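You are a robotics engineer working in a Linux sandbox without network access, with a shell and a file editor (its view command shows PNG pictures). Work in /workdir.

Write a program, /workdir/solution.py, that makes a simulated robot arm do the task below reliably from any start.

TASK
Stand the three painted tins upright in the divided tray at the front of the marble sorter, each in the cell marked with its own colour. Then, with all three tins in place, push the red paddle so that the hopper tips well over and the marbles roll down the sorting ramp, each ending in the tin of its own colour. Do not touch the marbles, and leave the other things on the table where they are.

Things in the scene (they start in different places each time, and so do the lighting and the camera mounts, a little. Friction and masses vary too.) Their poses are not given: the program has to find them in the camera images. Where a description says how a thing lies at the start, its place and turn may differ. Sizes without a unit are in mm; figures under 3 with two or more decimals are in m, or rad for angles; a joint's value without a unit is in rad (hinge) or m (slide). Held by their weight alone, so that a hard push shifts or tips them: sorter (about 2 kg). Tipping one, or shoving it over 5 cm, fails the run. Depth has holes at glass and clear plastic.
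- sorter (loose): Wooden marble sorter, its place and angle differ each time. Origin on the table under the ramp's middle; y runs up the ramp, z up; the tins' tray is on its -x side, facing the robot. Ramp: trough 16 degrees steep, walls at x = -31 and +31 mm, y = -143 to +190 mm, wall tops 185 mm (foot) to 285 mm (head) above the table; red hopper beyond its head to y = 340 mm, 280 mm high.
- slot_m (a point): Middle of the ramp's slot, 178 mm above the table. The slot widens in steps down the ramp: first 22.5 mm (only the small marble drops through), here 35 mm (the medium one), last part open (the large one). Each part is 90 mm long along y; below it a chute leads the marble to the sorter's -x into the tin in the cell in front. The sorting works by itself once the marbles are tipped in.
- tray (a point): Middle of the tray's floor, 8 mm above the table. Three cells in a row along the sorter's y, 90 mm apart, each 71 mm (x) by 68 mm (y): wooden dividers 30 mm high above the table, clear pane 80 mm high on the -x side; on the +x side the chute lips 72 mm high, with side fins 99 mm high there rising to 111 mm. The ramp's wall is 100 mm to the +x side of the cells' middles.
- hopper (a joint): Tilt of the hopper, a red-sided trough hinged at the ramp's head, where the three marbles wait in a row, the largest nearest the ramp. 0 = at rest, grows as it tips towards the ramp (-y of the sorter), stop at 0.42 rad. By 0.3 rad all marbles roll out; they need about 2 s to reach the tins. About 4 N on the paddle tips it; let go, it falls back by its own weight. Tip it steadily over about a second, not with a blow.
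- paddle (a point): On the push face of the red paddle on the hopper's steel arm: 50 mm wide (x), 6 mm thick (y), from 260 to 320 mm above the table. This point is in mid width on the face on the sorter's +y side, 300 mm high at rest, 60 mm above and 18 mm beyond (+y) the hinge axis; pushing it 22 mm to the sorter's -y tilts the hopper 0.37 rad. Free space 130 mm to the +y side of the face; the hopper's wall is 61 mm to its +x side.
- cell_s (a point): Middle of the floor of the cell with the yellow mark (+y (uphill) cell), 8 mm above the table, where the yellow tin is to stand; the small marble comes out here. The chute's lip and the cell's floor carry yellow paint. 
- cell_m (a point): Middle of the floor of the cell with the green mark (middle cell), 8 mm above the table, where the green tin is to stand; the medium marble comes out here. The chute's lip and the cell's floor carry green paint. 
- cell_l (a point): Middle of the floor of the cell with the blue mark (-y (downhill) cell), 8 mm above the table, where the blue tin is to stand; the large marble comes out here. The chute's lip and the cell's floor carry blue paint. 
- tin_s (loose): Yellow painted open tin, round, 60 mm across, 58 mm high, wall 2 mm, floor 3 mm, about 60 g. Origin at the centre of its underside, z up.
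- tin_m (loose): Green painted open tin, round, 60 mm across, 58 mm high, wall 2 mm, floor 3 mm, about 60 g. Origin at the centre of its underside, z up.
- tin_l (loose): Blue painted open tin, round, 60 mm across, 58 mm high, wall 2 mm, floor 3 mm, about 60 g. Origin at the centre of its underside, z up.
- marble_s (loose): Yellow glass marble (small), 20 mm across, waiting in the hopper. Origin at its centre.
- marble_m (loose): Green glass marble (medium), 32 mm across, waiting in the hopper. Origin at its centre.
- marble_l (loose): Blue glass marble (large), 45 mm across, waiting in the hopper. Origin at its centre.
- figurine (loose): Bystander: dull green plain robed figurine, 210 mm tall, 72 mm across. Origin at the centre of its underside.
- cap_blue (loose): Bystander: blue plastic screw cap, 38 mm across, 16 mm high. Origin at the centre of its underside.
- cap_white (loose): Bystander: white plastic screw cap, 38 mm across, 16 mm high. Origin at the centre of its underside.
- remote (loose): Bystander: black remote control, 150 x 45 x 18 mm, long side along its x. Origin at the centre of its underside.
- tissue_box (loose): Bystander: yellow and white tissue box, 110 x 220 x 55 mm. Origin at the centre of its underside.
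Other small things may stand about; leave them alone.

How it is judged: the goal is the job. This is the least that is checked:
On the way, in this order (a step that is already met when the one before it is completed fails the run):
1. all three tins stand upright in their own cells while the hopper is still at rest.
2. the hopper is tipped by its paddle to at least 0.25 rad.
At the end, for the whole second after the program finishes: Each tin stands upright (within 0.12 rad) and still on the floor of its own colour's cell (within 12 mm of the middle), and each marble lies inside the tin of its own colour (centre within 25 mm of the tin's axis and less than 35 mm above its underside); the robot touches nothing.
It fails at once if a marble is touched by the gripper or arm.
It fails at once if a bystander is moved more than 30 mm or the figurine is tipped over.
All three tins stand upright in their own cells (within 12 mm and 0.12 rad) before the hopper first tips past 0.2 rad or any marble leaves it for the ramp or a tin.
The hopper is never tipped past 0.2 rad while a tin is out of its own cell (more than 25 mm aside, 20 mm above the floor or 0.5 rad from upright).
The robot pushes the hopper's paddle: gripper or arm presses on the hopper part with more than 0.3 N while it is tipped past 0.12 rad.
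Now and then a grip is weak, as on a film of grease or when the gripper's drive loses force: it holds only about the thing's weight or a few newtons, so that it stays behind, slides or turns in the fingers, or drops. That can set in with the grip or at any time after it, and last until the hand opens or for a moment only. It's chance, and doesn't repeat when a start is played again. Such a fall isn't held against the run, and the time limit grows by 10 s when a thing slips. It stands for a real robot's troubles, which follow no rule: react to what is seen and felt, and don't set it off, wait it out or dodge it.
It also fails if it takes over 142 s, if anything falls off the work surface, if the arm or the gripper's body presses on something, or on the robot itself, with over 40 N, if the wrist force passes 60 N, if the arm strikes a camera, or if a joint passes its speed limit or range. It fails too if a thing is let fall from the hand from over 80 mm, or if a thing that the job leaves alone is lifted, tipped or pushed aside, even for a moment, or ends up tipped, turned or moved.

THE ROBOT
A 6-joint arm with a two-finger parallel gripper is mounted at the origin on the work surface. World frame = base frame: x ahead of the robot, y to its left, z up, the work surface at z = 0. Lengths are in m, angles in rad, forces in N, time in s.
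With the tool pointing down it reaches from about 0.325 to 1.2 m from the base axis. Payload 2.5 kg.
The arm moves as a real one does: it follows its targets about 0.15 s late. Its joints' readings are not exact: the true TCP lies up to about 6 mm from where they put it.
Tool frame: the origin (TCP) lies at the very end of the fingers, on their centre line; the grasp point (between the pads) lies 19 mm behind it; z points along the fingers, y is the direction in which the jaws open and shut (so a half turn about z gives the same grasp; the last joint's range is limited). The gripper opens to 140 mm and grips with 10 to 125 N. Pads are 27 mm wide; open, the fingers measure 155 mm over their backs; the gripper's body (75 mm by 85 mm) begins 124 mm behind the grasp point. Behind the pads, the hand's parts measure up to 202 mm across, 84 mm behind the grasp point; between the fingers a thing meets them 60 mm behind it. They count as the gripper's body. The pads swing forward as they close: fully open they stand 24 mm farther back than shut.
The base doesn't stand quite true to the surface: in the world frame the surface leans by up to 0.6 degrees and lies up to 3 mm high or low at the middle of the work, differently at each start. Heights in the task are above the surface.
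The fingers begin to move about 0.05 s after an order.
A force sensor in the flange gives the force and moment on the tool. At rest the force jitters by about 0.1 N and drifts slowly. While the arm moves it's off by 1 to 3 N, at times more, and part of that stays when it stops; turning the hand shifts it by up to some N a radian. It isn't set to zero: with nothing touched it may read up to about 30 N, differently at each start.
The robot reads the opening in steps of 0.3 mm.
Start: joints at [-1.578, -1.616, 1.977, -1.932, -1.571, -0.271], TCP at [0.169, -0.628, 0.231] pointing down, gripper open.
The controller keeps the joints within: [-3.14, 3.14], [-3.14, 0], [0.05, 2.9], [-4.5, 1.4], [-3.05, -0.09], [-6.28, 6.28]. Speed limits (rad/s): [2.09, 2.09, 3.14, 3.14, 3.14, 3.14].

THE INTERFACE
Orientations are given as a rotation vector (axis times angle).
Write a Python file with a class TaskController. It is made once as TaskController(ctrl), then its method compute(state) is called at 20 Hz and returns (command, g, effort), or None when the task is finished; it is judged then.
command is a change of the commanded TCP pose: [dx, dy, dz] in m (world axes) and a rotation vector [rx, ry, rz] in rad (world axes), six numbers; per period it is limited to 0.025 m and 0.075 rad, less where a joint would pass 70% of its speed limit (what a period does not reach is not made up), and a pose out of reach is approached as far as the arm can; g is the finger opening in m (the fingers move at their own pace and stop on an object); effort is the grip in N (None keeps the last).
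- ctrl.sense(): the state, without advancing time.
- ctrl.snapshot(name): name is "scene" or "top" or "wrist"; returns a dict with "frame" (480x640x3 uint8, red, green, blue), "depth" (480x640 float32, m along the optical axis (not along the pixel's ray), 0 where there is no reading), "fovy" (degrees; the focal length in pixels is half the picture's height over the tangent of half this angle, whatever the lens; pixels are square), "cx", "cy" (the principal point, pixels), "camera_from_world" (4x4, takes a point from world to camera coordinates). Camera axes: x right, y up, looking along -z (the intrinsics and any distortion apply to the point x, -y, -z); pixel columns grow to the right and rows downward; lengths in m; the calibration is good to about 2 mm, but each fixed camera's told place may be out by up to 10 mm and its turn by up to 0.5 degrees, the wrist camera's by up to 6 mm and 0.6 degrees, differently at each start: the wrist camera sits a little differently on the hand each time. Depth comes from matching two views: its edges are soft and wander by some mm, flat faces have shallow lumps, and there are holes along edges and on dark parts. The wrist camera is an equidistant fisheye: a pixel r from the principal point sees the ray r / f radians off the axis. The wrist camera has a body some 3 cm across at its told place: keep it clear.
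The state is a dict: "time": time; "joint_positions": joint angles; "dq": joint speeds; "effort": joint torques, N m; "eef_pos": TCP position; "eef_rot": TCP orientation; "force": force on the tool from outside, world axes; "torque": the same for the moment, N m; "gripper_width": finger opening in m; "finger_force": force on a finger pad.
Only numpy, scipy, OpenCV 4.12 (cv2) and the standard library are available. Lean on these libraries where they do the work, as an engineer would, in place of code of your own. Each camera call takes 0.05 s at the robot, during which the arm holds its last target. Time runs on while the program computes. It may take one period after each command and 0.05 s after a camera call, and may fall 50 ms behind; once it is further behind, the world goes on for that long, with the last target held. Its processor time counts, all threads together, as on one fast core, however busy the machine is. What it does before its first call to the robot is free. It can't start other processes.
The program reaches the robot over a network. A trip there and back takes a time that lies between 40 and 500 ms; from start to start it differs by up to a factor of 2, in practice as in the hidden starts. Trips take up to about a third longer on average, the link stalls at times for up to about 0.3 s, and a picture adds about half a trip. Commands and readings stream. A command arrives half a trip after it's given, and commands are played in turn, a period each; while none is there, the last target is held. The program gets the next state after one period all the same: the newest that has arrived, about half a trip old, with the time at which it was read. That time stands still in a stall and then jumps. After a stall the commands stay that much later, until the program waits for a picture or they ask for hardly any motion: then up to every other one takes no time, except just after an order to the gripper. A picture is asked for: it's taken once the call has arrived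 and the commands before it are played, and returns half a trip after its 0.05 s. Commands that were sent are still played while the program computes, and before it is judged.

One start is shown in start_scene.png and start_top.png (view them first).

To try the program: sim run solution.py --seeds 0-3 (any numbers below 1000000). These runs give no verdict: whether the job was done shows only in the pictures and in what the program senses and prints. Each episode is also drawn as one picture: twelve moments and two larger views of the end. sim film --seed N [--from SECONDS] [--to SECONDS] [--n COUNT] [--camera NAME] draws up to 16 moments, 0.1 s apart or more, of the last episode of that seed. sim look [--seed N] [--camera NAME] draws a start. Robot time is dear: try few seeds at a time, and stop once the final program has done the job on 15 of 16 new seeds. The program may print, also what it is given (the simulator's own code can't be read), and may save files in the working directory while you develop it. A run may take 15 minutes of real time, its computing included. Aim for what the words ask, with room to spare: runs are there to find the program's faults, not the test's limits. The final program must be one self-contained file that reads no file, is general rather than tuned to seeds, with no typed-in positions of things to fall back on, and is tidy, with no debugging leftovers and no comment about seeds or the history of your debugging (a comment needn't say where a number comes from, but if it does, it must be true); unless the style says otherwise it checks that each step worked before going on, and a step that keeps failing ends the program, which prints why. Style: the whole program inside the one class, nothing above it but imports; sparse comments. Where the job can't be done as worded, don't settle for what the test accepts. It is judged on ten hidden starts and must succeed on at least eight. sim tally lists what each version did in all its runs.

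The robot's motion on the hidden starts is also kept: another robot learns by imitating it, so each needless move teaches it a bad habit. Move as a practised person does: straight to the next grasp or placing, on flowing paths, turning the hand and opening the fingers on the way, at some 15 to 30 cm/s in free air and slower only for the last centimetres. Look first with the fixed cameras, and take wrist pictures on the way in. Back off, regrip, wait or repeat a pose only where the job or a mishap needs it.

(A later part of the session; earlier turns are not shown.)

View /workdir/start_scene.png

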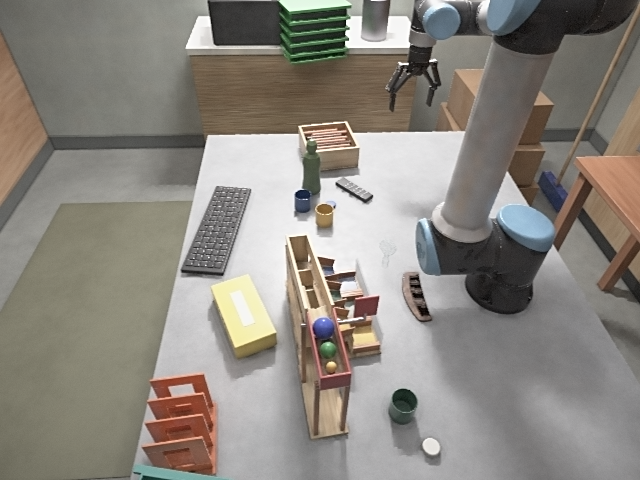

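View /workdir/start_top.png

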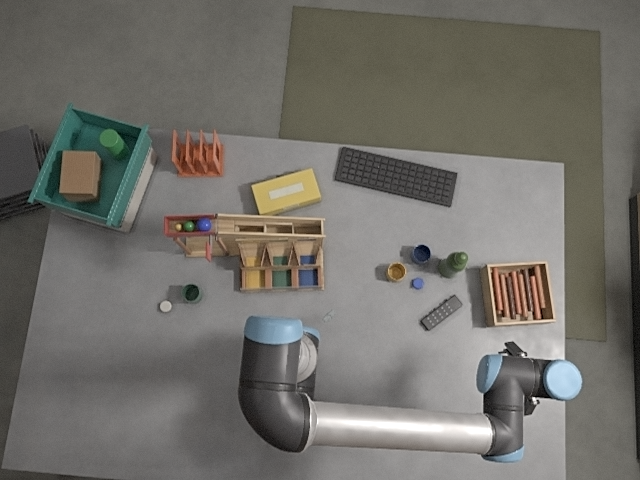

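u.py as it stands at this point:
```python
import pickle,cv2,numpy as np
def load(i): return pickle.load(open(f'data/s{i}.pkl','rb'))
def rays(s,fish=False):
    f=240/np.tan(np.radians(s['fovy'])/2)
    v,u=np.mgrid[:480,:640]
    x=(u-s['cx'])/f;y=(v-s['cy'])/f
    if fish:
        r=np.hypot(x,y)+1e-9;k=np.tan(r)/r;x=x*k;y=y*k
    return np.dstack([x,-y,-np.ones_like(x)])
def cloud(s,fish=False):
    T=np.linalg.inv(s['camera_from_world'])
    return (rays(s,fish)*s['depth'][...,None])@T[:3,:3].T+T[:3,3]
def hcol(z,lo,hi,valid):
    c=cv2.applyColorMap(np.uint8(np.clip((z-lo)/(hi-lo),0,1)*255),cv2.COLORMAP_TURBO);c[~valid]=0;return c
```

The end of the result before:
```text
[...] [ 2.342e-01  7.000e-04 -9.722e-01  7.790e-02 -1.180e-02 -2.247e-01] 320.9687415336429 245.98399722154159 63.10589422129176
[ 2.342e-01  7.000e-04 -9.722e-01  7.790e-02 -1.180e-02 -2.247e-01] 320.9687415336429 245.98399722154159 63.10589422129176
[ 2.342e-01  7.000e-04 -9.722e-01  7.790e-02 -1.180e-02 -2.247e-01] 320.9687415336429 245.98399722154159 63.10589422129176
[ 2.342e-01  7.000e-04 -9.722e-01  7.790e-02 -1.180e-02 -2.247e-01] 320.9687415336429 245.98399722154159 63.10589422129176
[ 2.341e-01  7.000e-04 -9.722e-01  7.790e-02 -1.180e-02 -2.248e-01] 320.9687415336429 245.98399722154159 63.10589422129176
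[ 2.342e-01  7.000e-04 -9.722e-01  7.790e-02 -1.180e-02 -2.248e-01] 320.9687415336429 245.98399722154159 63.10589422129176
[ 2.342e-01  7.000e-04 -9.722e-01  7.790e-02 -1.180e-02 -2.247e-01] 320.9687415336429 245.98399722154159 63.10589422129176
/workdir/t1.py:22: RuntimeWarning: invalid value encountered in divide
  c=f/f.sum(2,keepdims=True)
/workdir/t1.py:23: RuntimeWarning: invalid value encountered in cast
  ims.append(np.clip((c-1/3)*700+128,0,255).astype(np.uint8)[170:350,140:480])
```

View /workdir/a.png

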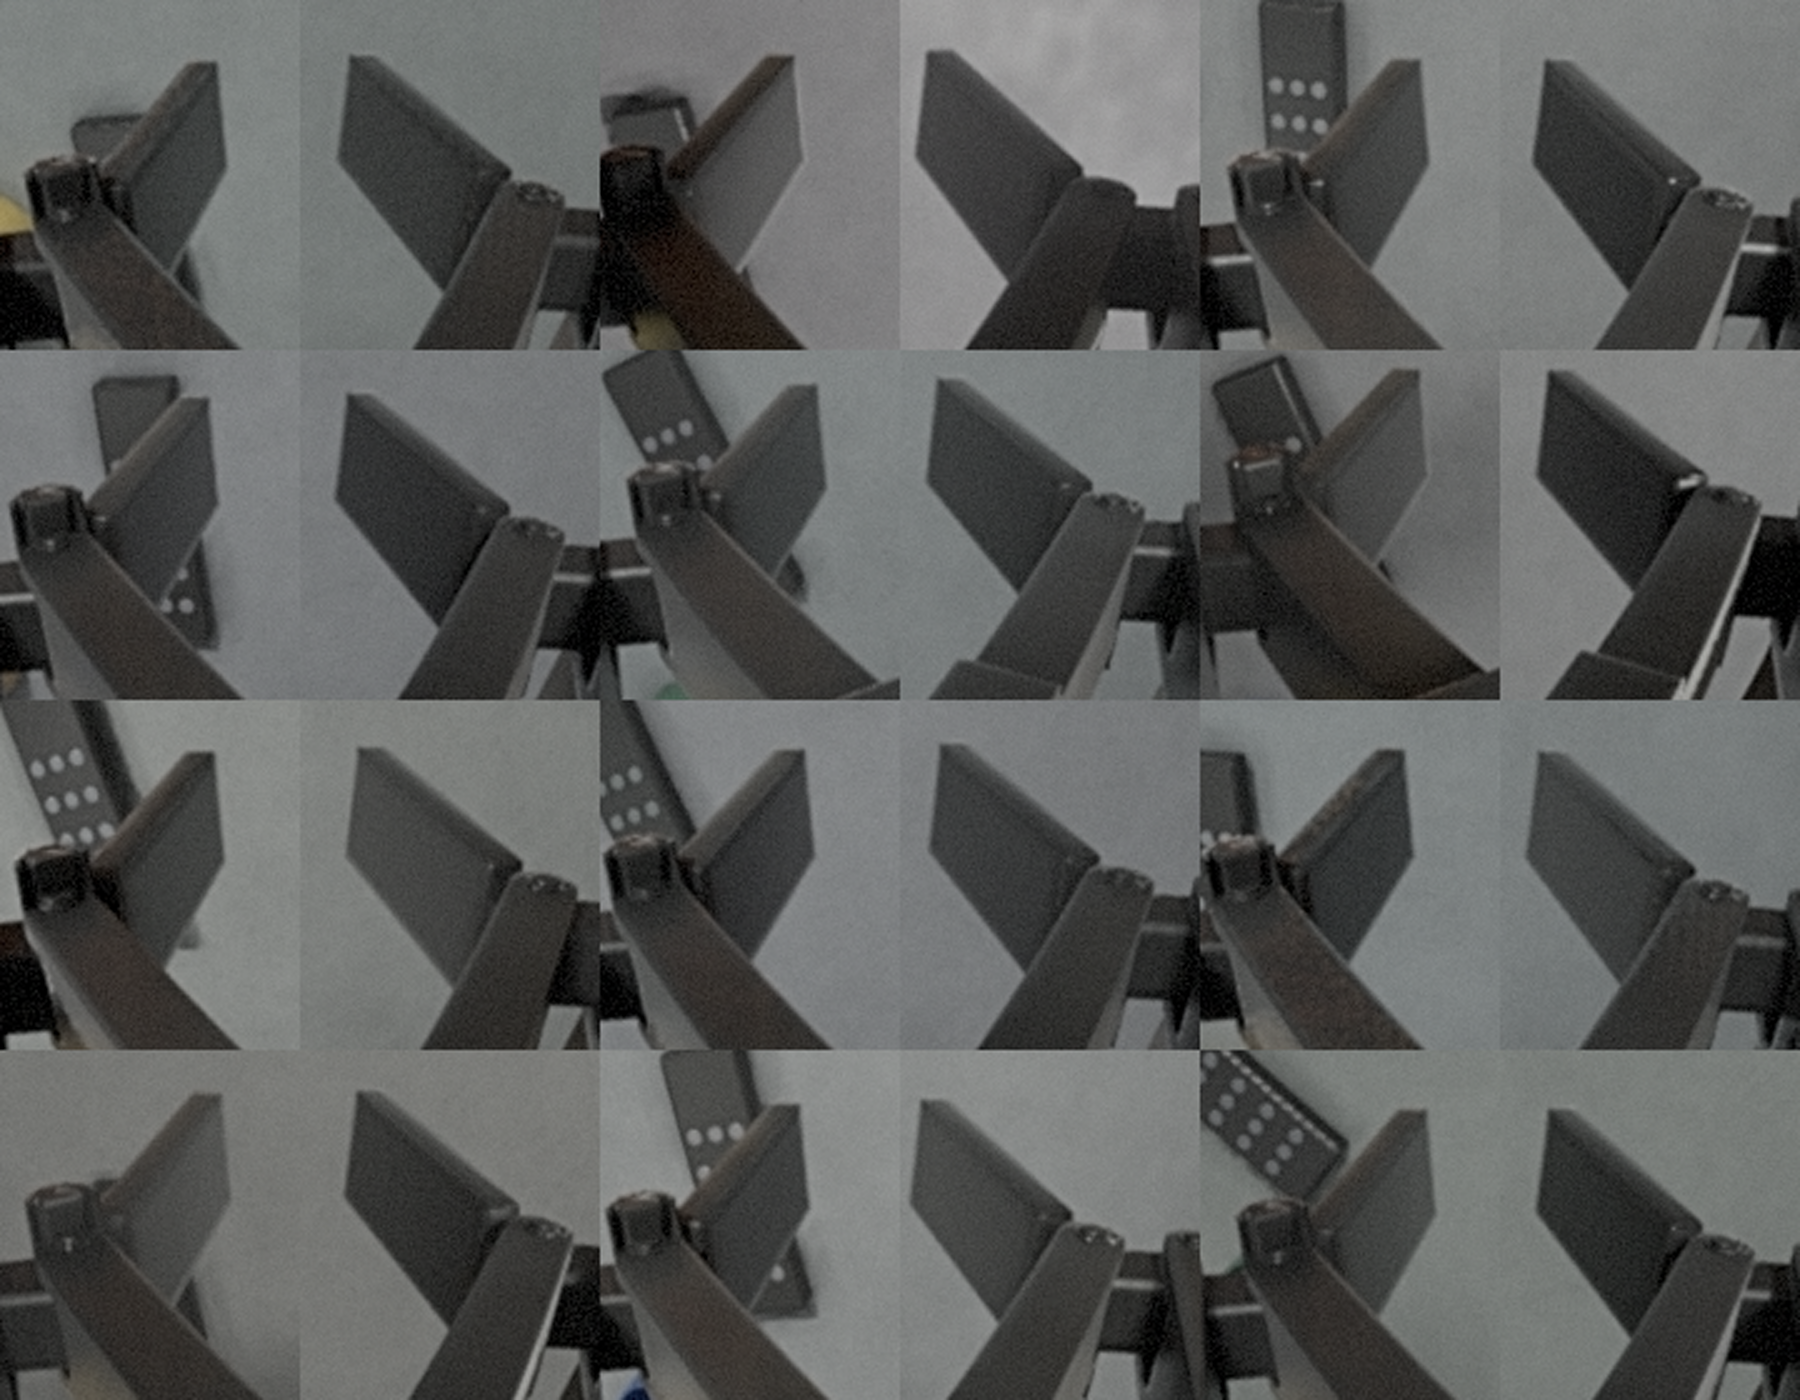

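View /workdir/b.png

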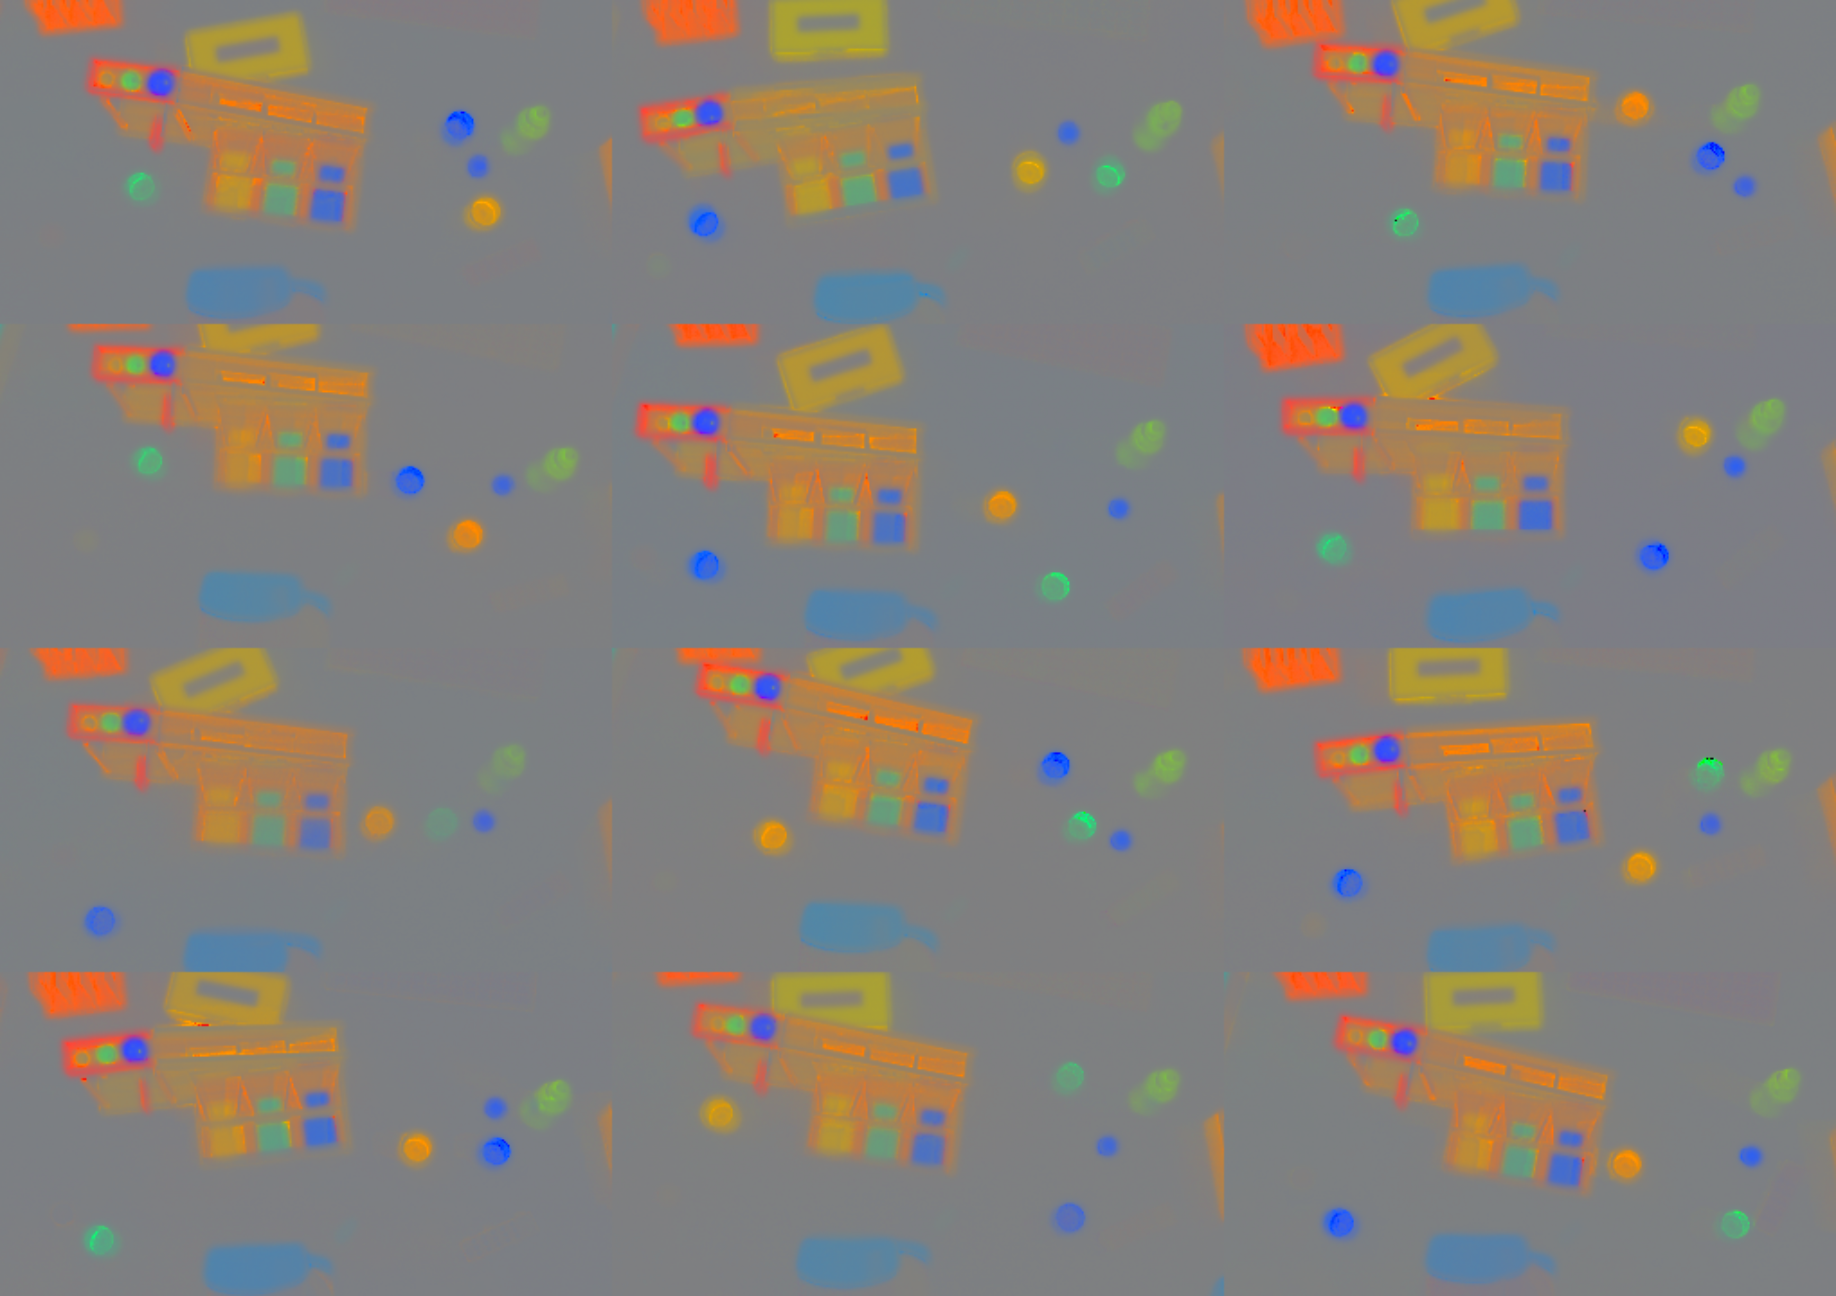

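```bash
cd /workdir; cat > t2.py <<'E'
from u import *
for i in range(12):
    s=load(i)['top'];f=s['frame'].astype(np.float32);P=cloud(s)
    tab=(abs(P[...,2])<.02)&(s['depth']>0)
    f=cv2.GaussianBlur(f,(0,0),1)/np.median(f[tab],0)
    h=cv2.cvtColor(f.astype(np.float32),cv2.COLOR_RGB2HSV)
    T=np.linalg.inv(s['camera_from_world']);r=rays(s)@T[:3,:3].T
    Q=T[:3,3]+r*((.03-T[2,3])/r[...,2:])
    print('seed',i)
    for nm,lo,hi,sm in(('y',35,65,.4),('g',70,180,.12),('b',200,250,.25)):
        m=np.uint8((h[...,0]>lo)&(h[...,0]<hi)&(h[...,1]>sm)&(Q[...,0]>.25)&(Q[...,0]<.72)&(abs(Q[...,1])<.6))
        m=cv2.morphologyEx(m,cv2.MORPH_OPEN,np.ones((5,5)))
        n,l,st,c=cv2.connectedComponentsWithStats(m)
        print('  ',nm,' | '.join('%d %.2f,%.2f h%.0f s%.2f v%.2f'%(st[k,4],*Q[l==k].mean(0)[:2],*np.median(h[l==k],0)) for k in range(1,n) if st[k,4]>100))
E
python3 t2.py
```

```text
seed 0
   y 343 0.70,0.03 h49 s0.44 v1.52 | 427 0.48,0.09 h40 s0.47 v1.03 | 188 0.41,-0.38 h40 s0.56 v0.90
   g 376 0.57,-0.47 h90 s0.21 v0.60 | 222 0.47,0.27 h141 s0.21 v0.41 | 247 0.44,0.01 h133 s0.19 v0.59
   b 129 0.67,0.23 h235 s0.48 v1.14 | 236 0.57,-0.33 h224 s0.44 v0.50 | 104 0.50,-0.37 h226 s0.38 v1.07 | 232 0.43,-0.08 h223 s0.40 v0.91 | 655 0.28,0.11 h207 s0.27 v1.19
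seed 1
   y 113 0.50,0.20 h46 s0.43 v1.06 | 164 0.48,-0.23 h46 s0.54 v0.99 | 316 0.45,0.19 h46 s0.47 v0.91
   g 456 0.56,-0.48 h95 s0.21 v0.73 | 261 0.47,-0.38 h142 s0.26 v0.55 | 259 0.45,0.10 h130 s0.22 v0.57
   b 119 0.61,0.38 h233 s0.47 v1.04 | 103 0.55,-0.30 h223 s0.39 v1.23 | 204 0.46,0.01 h218 s0.38 v0.98 | 267 0.40,0.39 h222 s0.48 v0.64 | 592 0.27,0.09 h202 s0.29 v1.11
seed 2
   y 229 0.52,0.09 h37 s0.49 v1.32
   g 433 0.61,-0.44 h93 s0.21 v0.62 | 249 0.50,0.00 h137 s0.22 v0.77 | 223 0.42,0.21 h142 s0.24 v0.38
   b 208 0.51,-0.38 h225 s0.46 v0.42 | 210 0.49,-0.09 h222 s0.39 v0.94 | 912 0.29,0.08 h204 s0.30 v1.30
seed 3
   y 222 0.51,0.10 h37 s0.44 v1.29
   g 239 0.51,0.28 h142 s0.26 v0.45 | 348 0.56,-0.50 h92 s0.22 v0.61 | 257 0.51,0.01 h132 s0.19 v0.83
   b 102 0.71,0.27 h233 s0.49 v1.13 | 210 0.51,-0.08 h221 s0.37 v0.95 | 201 0.51,-0.22 h224 s0.47 v0.51 | 611 0.28,0.09 h203 s0.28 v1.10
seed 4
   y 531 0.69,0.16 h43 s0.45 v1.52 | 229 0.42,0.20 h37 s0.47 v1.26
   g 384 0.62,-0.45 h90 s0.20 v0.62 | 237 0.42,0.11 h129 s0.17 v0.80 | 215 0.33,-0.29 h140 s0.23 v0.41
   b 118 0.61,0.39 h235 s0.50 v1.12 | 198 0.42,0.02 h222 s0.35 v1.02 | 245 0.33,0.36 h222 s0.48 v0.60 | 442 0.27,0.10 h206 s0.28 v1.18
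seed 5
   y 215 0.71,0.18 h45 s0.48 v1.13 | 172 0.58,-0.36 h44 s0.59 v0.87 | 529 0.48,0.13 h43 s0.48 v1.09
   g 460 0.59,-0.49 h94 s0.21 v0.82 | 265 0.45,0.04 h131 s0.22 v0.52 | 281 0.41,0.34 h143 s0.26 v0.46
   b 127 0.66,0.29 h233 s0.47 v1.16 | 104 0.51,-0.43 h224 s0.42 v1.26 | 233 0.44,-0.04 h221 s0.41 v0.69 | 217 0.35,-0.26 h224 s0.48 v0.61 | 813 0.28,0.07 h202 s0.28 v1.32
seed 6
   y 163 0.47,0.11 h36 s0.45 v0.99
   g 210 0.62,-0.44 h92 s0.15 v0.71 | 114 0.47,0.02 h137 s0.14 v0.65
   b 114 0.68,0.28 h236 s0.44 v1.15 | 201 0.30,0.33 h225 s0.36 v0.51 | 244 0.26,0.09 h208 s0.28 v1.39
seed 7
   y 155 0.57,0.13 h38 s0.48 v1.08 | 275 0.52,0.13 h40 s0.47 v1.11 | 188 0.44,0.25 h38 s0.58 v0.89
   g 381 0.62,-0.48 h93 s0.22 v0.61 | 232 0.51,0.04 h137 s0.19 v0.75 | 204 0.50,-0.33 h145 s0.21 v0.38
   b 217 0.62,-0.28 h223 s0.50 v0.48 | 216 0.50,-0.05 h220 s0.39 v0.97 | 714 0.28,0.11 h202 s0.28 v1.20
seed 8
   y 462 0.48,0.05 h40 s0.49 v1.07 | 180 0.39,-0.26 h39 s0.59 v0.86
   g 404 0.56,-0.51 h88 s0.22 v0.57 | 228 0.56,-0.40 h140 s0.20 v0.39 | 252 0.47,-0.04 h134 s0.20 v0.75
   b 122 0.64,0.22 h235 s0.49 v1.10 | 211 0.47,-0.13 h222 s0.38 v0.90 | 222 0.39,0.30 h223 s0.42 v0.49 | 361 0.27,0.08 h205 s0.27 v1.15
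seed 9
   y 225 0.52,0.12 h40 s0.46 v1.21 | 165 0.49,-0.24 h36 s0.58 v0.88
   g 312 0.57,-0.51 h96 s0.23 v0.82 | 239 0.52,0.03 h142 s0.21 v0.82 | 284 0.34,0.36 h150 s0.26 v0.46
   b 109 0.70,0.29 h234 s0.48 v1.22 | 102 0.56,-0.40 h225 s0.40 v1.10 | 207 0.53,-0.06 h221 s0.41 v0.99 | 211 0.47,-0.39 h224 s0.48 v0.54 | 939 0.28,0.07 h205 s0.30 v1.34
seed 10
   y 454 0.50,0.11 h42 s0.44 v1.12 | 174 0.51,0.34 h43 s0.51 v0.98
   g 197 0.60,-0.33 h141 s0.19 v0.45 | 357 0.58,-0.50 h94 s0.21 v0.62 | 221 0.47,0.02 h130 s0.17 v0.82
   b 116 0.69,0.26 h235 s0.42 v1.13 | 187 0.45,-0.06 h221 s0.34 v1.05 | 181 0.33,-0.33 h225 s0.31 v0.60 | 229 0.26,0.10 h203 s0.27 v1.24
seed 11
   y 216 0.46,0.08 h37 s0.45 v1.29
   g 372 0.60,-0.50 h91 s0.20 v0.65 | 234 0.44,-0.00 h146 s0.19 v0.76 | 196 0.33,-0.41 h147 s0.22 v0.39
   b 101 0.67,0.23 h235 s0.50 v1.14 | 110 0.47,-0.44 h225 s0.43 v1.36 | 221 0.43,-0.09 h224 s0.41 v1.00 | 239 0.31,0.33 h225 s0.50 v0.53 | 631 0.27,0.07 h209 s0.28 v1.25
```

```bash
cd /workdir; cat > ex.py <<'E'
import numpy as np, pickle
from scipy.spatial.transform import Rotation as R
class TaskController:
    def __init__(s, ctrl):
        s.c=ctrl; s.gen=s.run(); s.g=.14; s.log=[]; s.k=0
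    def compute(s, st):
        s.st=st
        r=next(s.gen,None)
        if r is not None: s.log.append((st,s.p.copy(),s.g))
        else: pickle.dump(s.log,open('/workdir/data/log.pkl','wb'))
        return r
    def rot(s,yaw): return R.from_euler('z',yaw)*R.from_euler('x',np.pi)
    def move(s,p,yaw,v=.25):
        p=np.array(p);p0=s.p.copy();dy=yaw-s.yaw
        n=int(max(np.linalg.norm(p-p0)/v,abs(dy)/.8)*20*1.5)+2
        u=np.linspace(0,1,n);u=u*u*(3-2*u)
        for a in np.diff(u):
            s.p=s.p+(p-p0)*a
            yield np.r_[(p-p0)*a,0,0,dy*a],s.g,40
        s.yaw=yaw
    def wait(s,n):
        for _ in range(n): yield np.zeros(6),s.g,40
    def snap(s,name):
        a=s.c.snapshot('wrist');a['st']=s.c.sense();a['p']=s.p.copy()
        yield from s.wait(8)
        b=s.c.snapshot('wrist');b['st']=s.c.sense();b['p']=s.p.copy()
        print(name,s.p,a['st']['eef_pos'],b['st']['eef_pos'],np.linalg.inv(a['camera_from_world'])[:3,3],np.linalg.inv(b['camera_from_world'])[:3,3])
        pickle.dump((a,b),open('/workdir/data/w_%s.pkl'%name,'wb'))
    def run(s):
        s.p=s.st['eef_pos'].copy();x=R.from_rotvec(s.st['eef_rot']).apply([1,0,0]);s.yaw=np.arctan2(x[1],x[0])
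        a=-.16;Y=-np.pi+a;c=np.array([.442,.008,0]);ex=np.array([np.cos(a),np.sin(a),0]);ey=np.array([-ex[1],ex[0],0]);z=np.array([0,0,1.])
        s.g=.09
        yield from s.move([.41,-.38,.12],Y);yield from s.snap('tin')
        yield from s.move([.41,-.38,.032],Y,.1);yield from s.snap('tinlow')
        s.g=0.;yield from s.wait(20)
        yield from s.move([.41,-.38,.16],Y)
        yield from s.move(c+.09*ey+.16*z-.01*ex,Y);yield from s.snap('held')
        yield from s.move([.41,-.38,.16],Y)
        yield from s.move([.41,-.38,.034],Y,.1)
        s.g=.08;yield from s.wait(15)
        yield from s.move([.41,-.38,.16],Y)
        yield from s.move(c+.16*z,Y);yield from s.snap('tray')
        s.g=0.
        yield from s.move(c+.37*z,Y);yield from s.snap('high')
        yield from s.move(c+.37*z+.26*ey+.04*ex,Y);yield from s.snap('pad1')
        yield from s.move(c+.305*z+.26*ey+.04*ex,Y);yield from s.snap('pad2')
E
sim run ex.py --seeds 0; python3 -c "
from u import *
for g,ns in (('a',('tin','tinlow','held')),('b',('tray','high','pad2'))):
  r=[]
  for n in ns:
    a,b=pickle.load(open(f'data/w_{n}.pkl','rb'));P=cloud(b,1)
    r.append(np.hstack([a['frame'][...,::-1],b['frame'][...,::-1],hcol(P[...,2],-.02,.15 if n!='pad2' else .35,b['depth']>0)]))
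  cv2.imwrite(g+'.png',np.vstack(r))
"
```

View /workdir/a.png

View /workdir/b.png

```text
seed 0: ran (35.18 s)
  peaks (forces smoothed over 0.04 s; joint_speed as a share of its limit): {'wrist_N': 9.68, 'joint_speed': 0.32}
  printed:
    tin [ 0.41 -0.38  0.12] [ 0.40994766 -0.38007074  0.12003968] [ 0.41000344 -0.38001891  0.11999574] [ 0.32993324 -0.38147673  0.34534449] [ 0.33125885 -0.37924905  0.34475297]
    tinlow [ 0.41  -0.38   0.032] [ 0.40998436 -0.37997355  0.03210078] [ 0.41000112 -0.38001099  0.03200919] [ 0.33123459 -0.37922175  0.26009783] [ 0.33125887 -0.37924912  0.25675307]
    held [0.44646637 0.09844364 0.16      ] [0.44640451 0.09813029 0.15997566] [0.44642802 0.09843281 0.15996663] [0.36739365 0.09484234 0.38471271] [0.36770302 0.09919951 0.38471018]
    tray [0.442 0.008 0.16 ] [0.44199238 0.00774797 0.16001054] [0.44200544 0.0079841  0.16000425] [0.36285634 0.00346673 0.38475092] [0.36325979 0.00875332 0.38475076]
    high [0.442 0.008 0.37 ] [0.44220734 0.00790071 0.36788559] [0.44200557 0.00798687 0.37001676] [0.3633855  0.00870351 0.58656327] [0.36325983 0.00875332 0.59475052]
    pad1 [0.52291183 0.25830637 0.37      ] [0.52280631 0.2579676  0.36997666] [0.52290736 0.25831153 0.37000869] [0.44196398 0.25188622 0.59474332] [0.44417156 0.25905935 0.59475023]
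    pad2 [0.52291183 0.25830637 0.305     ] [0.52278984 0.25828012 0.30559668] [0.5229222  0.25828788 0.30499973] [0.44438591 0.25909399 0.54758255] [0.44417151 0.25905936 0.52975023]
seed 0 drawn, picture: /workdir/pics/film_15_0.png
1 run
```

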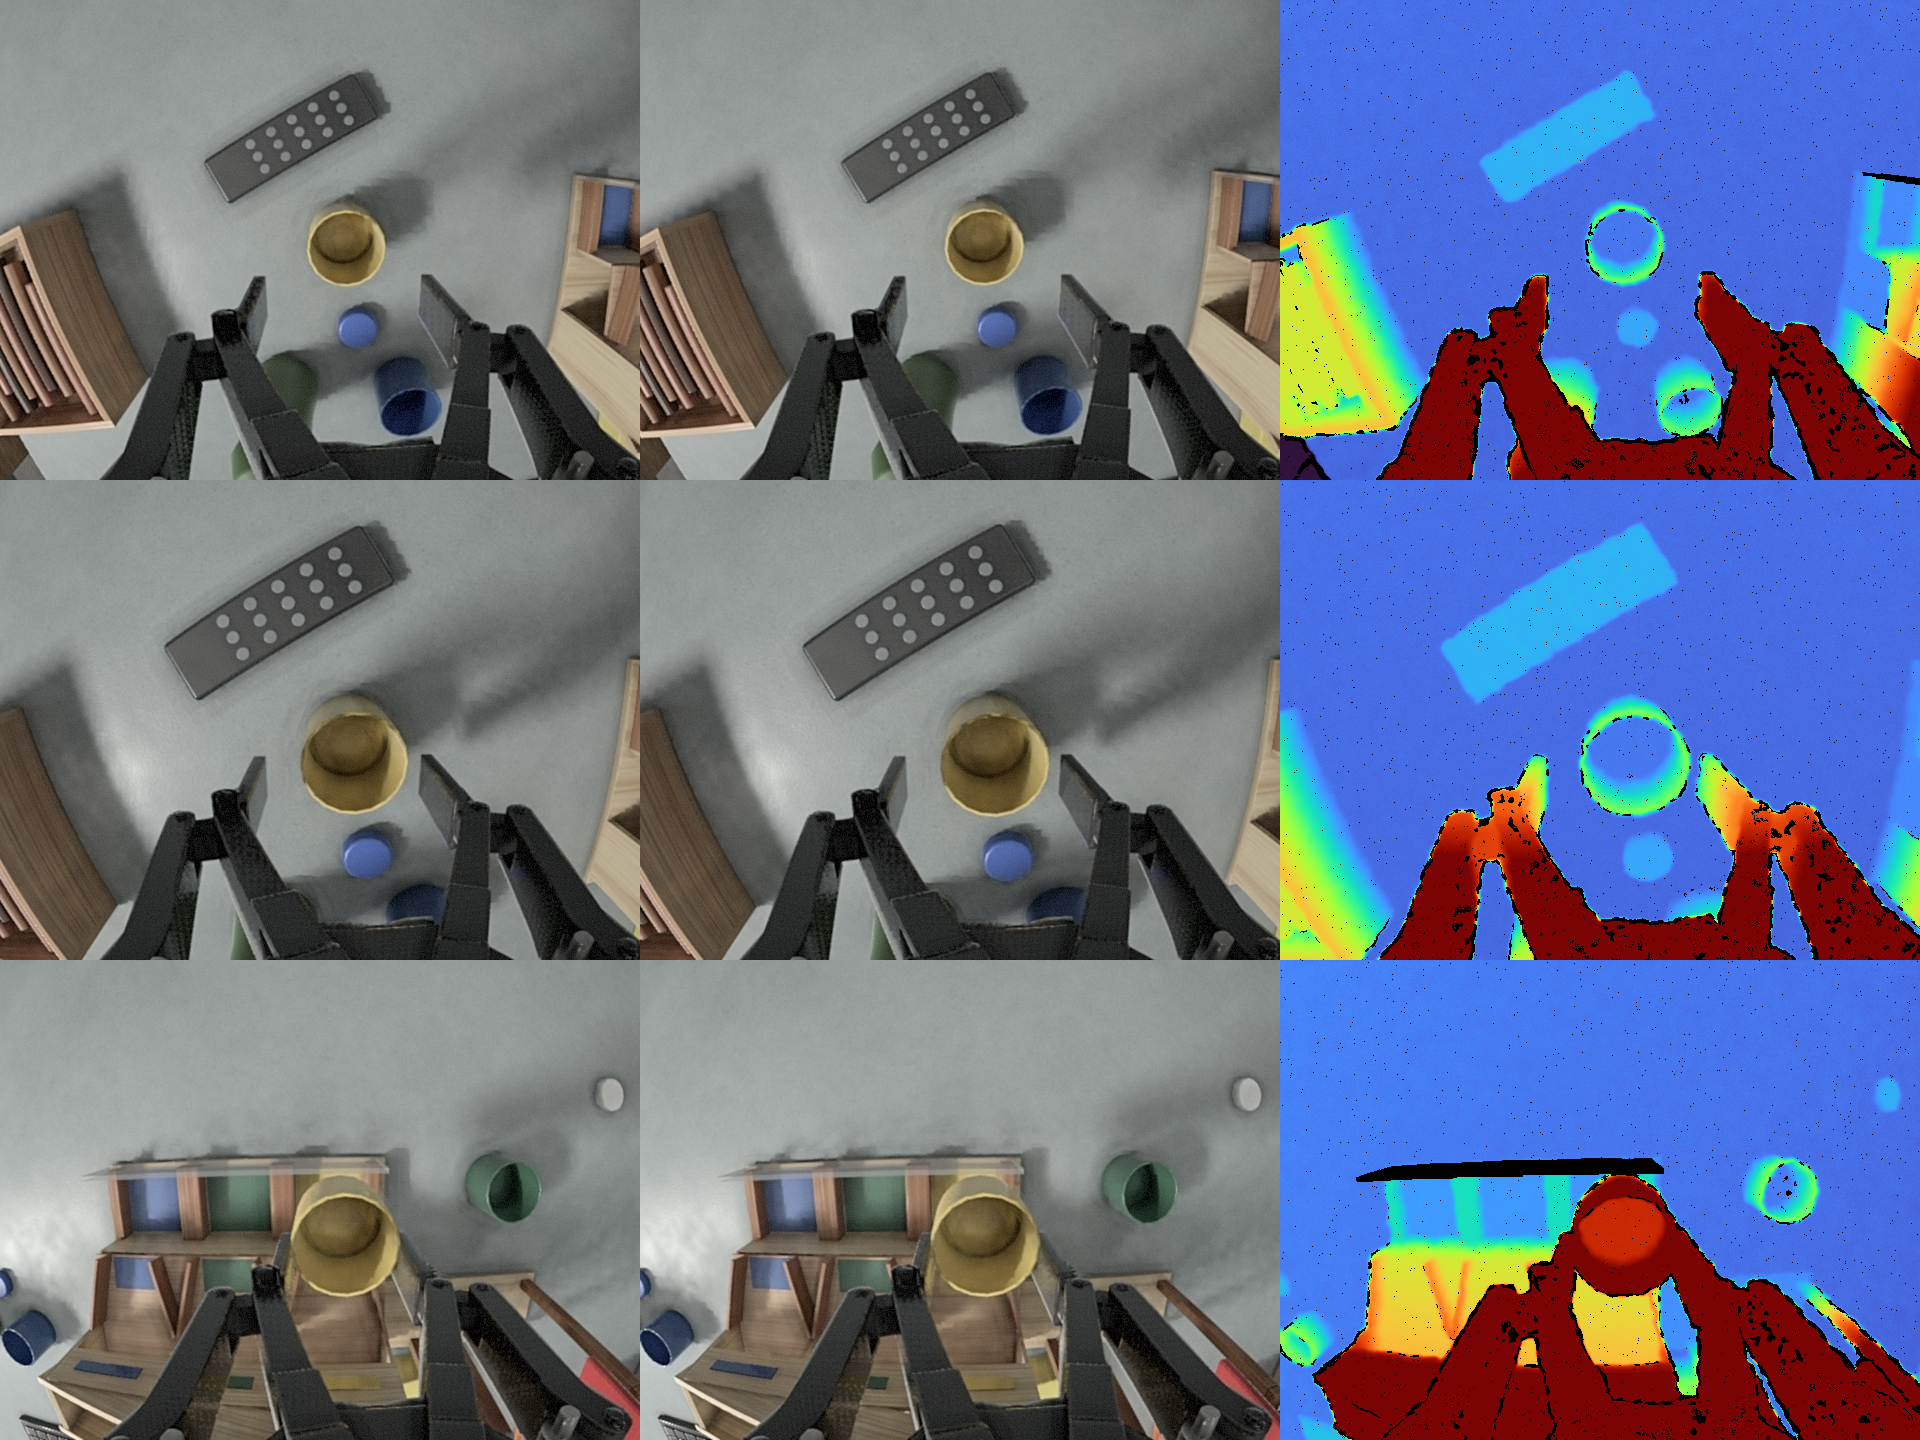

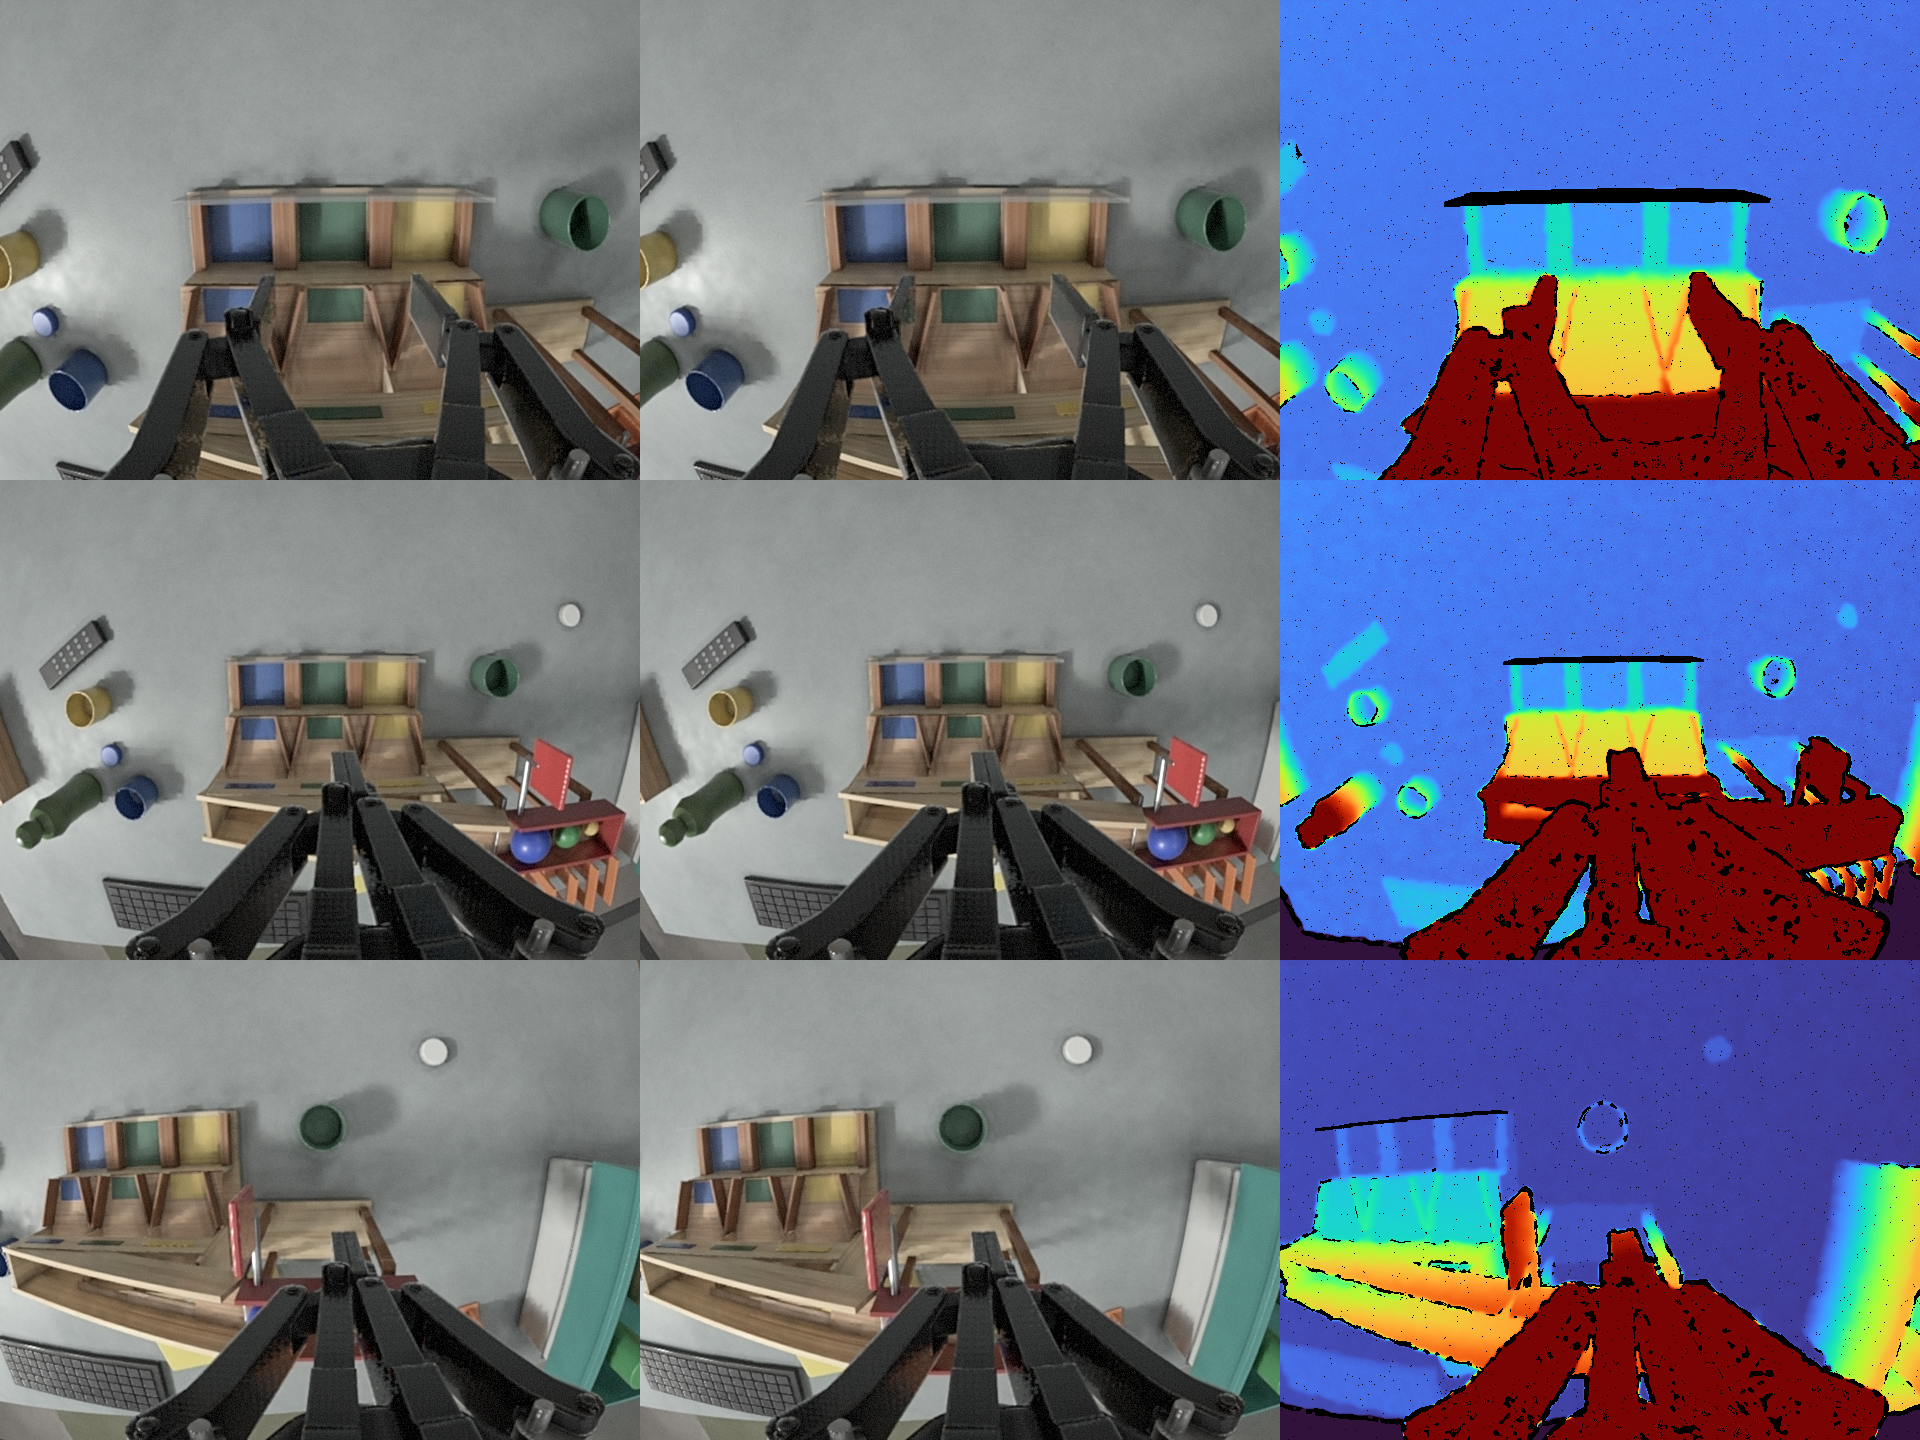

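```bash
cd /workdir; cat >> u.py <<'E'
def proj(s,P,fish=True):
    f=240/np.tan(np.radians(s['fovy'])/2);T=s['camera_from_world'];c=(P@T[:3,:3].T+T[:3,3])*[1,-1,-1]
    xy=c[...,:2]/c[...,2:]
    if fish:
        r=np.linalg.norm(xy,axis=-1,keepdims=True)+1e-9;xy=xy*np.arctan(r)/r
    return xy*f+[s['cx'],s['cy']]
def plane(P,s):
    m=(s['depth']>0)&(abs(P[...,2])<.015);Q=P[m][::5]
    for t in (.005,.003,.002,.002):
        c=np.linalg.lstsq(np.c_[Q[:,:2],np.ones(len(Q))],Q[:,2],rcond=None)[0];r=Q[:,2]-Q[:,:2]@c[:2]-c[2];Q=Q[abs(r)<t]
    return c,r.std()
E
cat > t3.py <<'E'
from u import *
import matplotlib; matplotlib.use('Agg'); import matplotlib.pyplot as plt
a=-.16;c=np.array([.442,.008,0]);Rz=np.array([[np.cos(a),-np.sin(a),0],[np.sin(a),np.cos(a),0],[0,0,1]])
for n in ('tin','tinlow','held','tray','high','pad1','pad2'):
    for s in pickle.load(open(f'data/w_{n}.pkl','rb')): print(n,plane(cloud(s,1),s))
s=pickle.load(open('data/w_tray.pkl','rb'))[1];P=cloud(s,1);pl,_=plane(P,s)
fig,ax=plt.subplots(3,1,figsize=(18,20))
for k,z in enumerate((.008,.03,.072)):
    y,x=np.meshgrid(np.arange(-.17,.17,.0003),np.arange(-.06,.07,.0003))
    W=np.dstack([x,y,0*x])@Rz.T+c;W[...,2]=z+W[...,:2]@pl[:2]+pl[2]
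    uv=proj(s,W).astype(np.float32)
    ax[k].imshow(np.clip(cv2.remap(s['frame'],uv[...,0],uv[...,1],cv2.INTER_CUBIC)/190,0,1),extent=[-170,170,70,-60]);ax[k].set_xticks(range(-170,171,10));ax[k].set_yticks(range(-60,71,10));ax[k].grid(alpha=.2)
plt.tight_layout();plt.savefig('a.png',dpi=90)
fig,ax=plt.subplots(3,1,figsize=(18,20))
for n in('tray','high','pad1','pad2'):
    s=pickle.load(open(f'data/w_{n}.pkl','rb'))[1];P=cloud(s,1);pl,_=plane(P,s);P=P[s['depth']>.0];P=P[np.linalg.norm(P[:,:2]-s['p'][:2],axis=1)*1+ (P[:,2]<s['p'][2]-.01)>.035]
    P[:,2]-=P[:,:2]@pl[:2]+pl[2];L=(P-c)@Rz*1000
    if n=='tray':
        m=(abs(L[:,0])<20)&(abs(L[:,1])<170)&(L[:,2]<100);ax[0].plot(L[m,1],L[m,2],'.',ms=1)
    m=(abs(L[:,1])<15)&(abs(L[:,0]-60)<130)&(L[:,2]<250);ax[1].plot(L[m,0],L[m,2],'.',ms=1)
    m=(abs(L[:,0]-40)<20)&(abs(L[:,1]-200)<45)&(L[:,2]>200)&(L[:,2]<340);ax[2].plot(L[m,1],L[m,2],'.',ms=1)
for x in ax: x.set_aspect('equal');x.grid()
plt.tight_layout();plt.savefig('b.png',dpi=80)
E
python3 t3.py
```

```text
Traceback (most recent call last):
  File "/workdir/t3.py", line 2, in <module>
    import matplotlib; matplotlib.use('Agg'); import matplotlib.pyplot as plt
    ^^^^^^^^^^^^^^^^^
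ModuleNotFoundError: No module named 'matplotlib'
```

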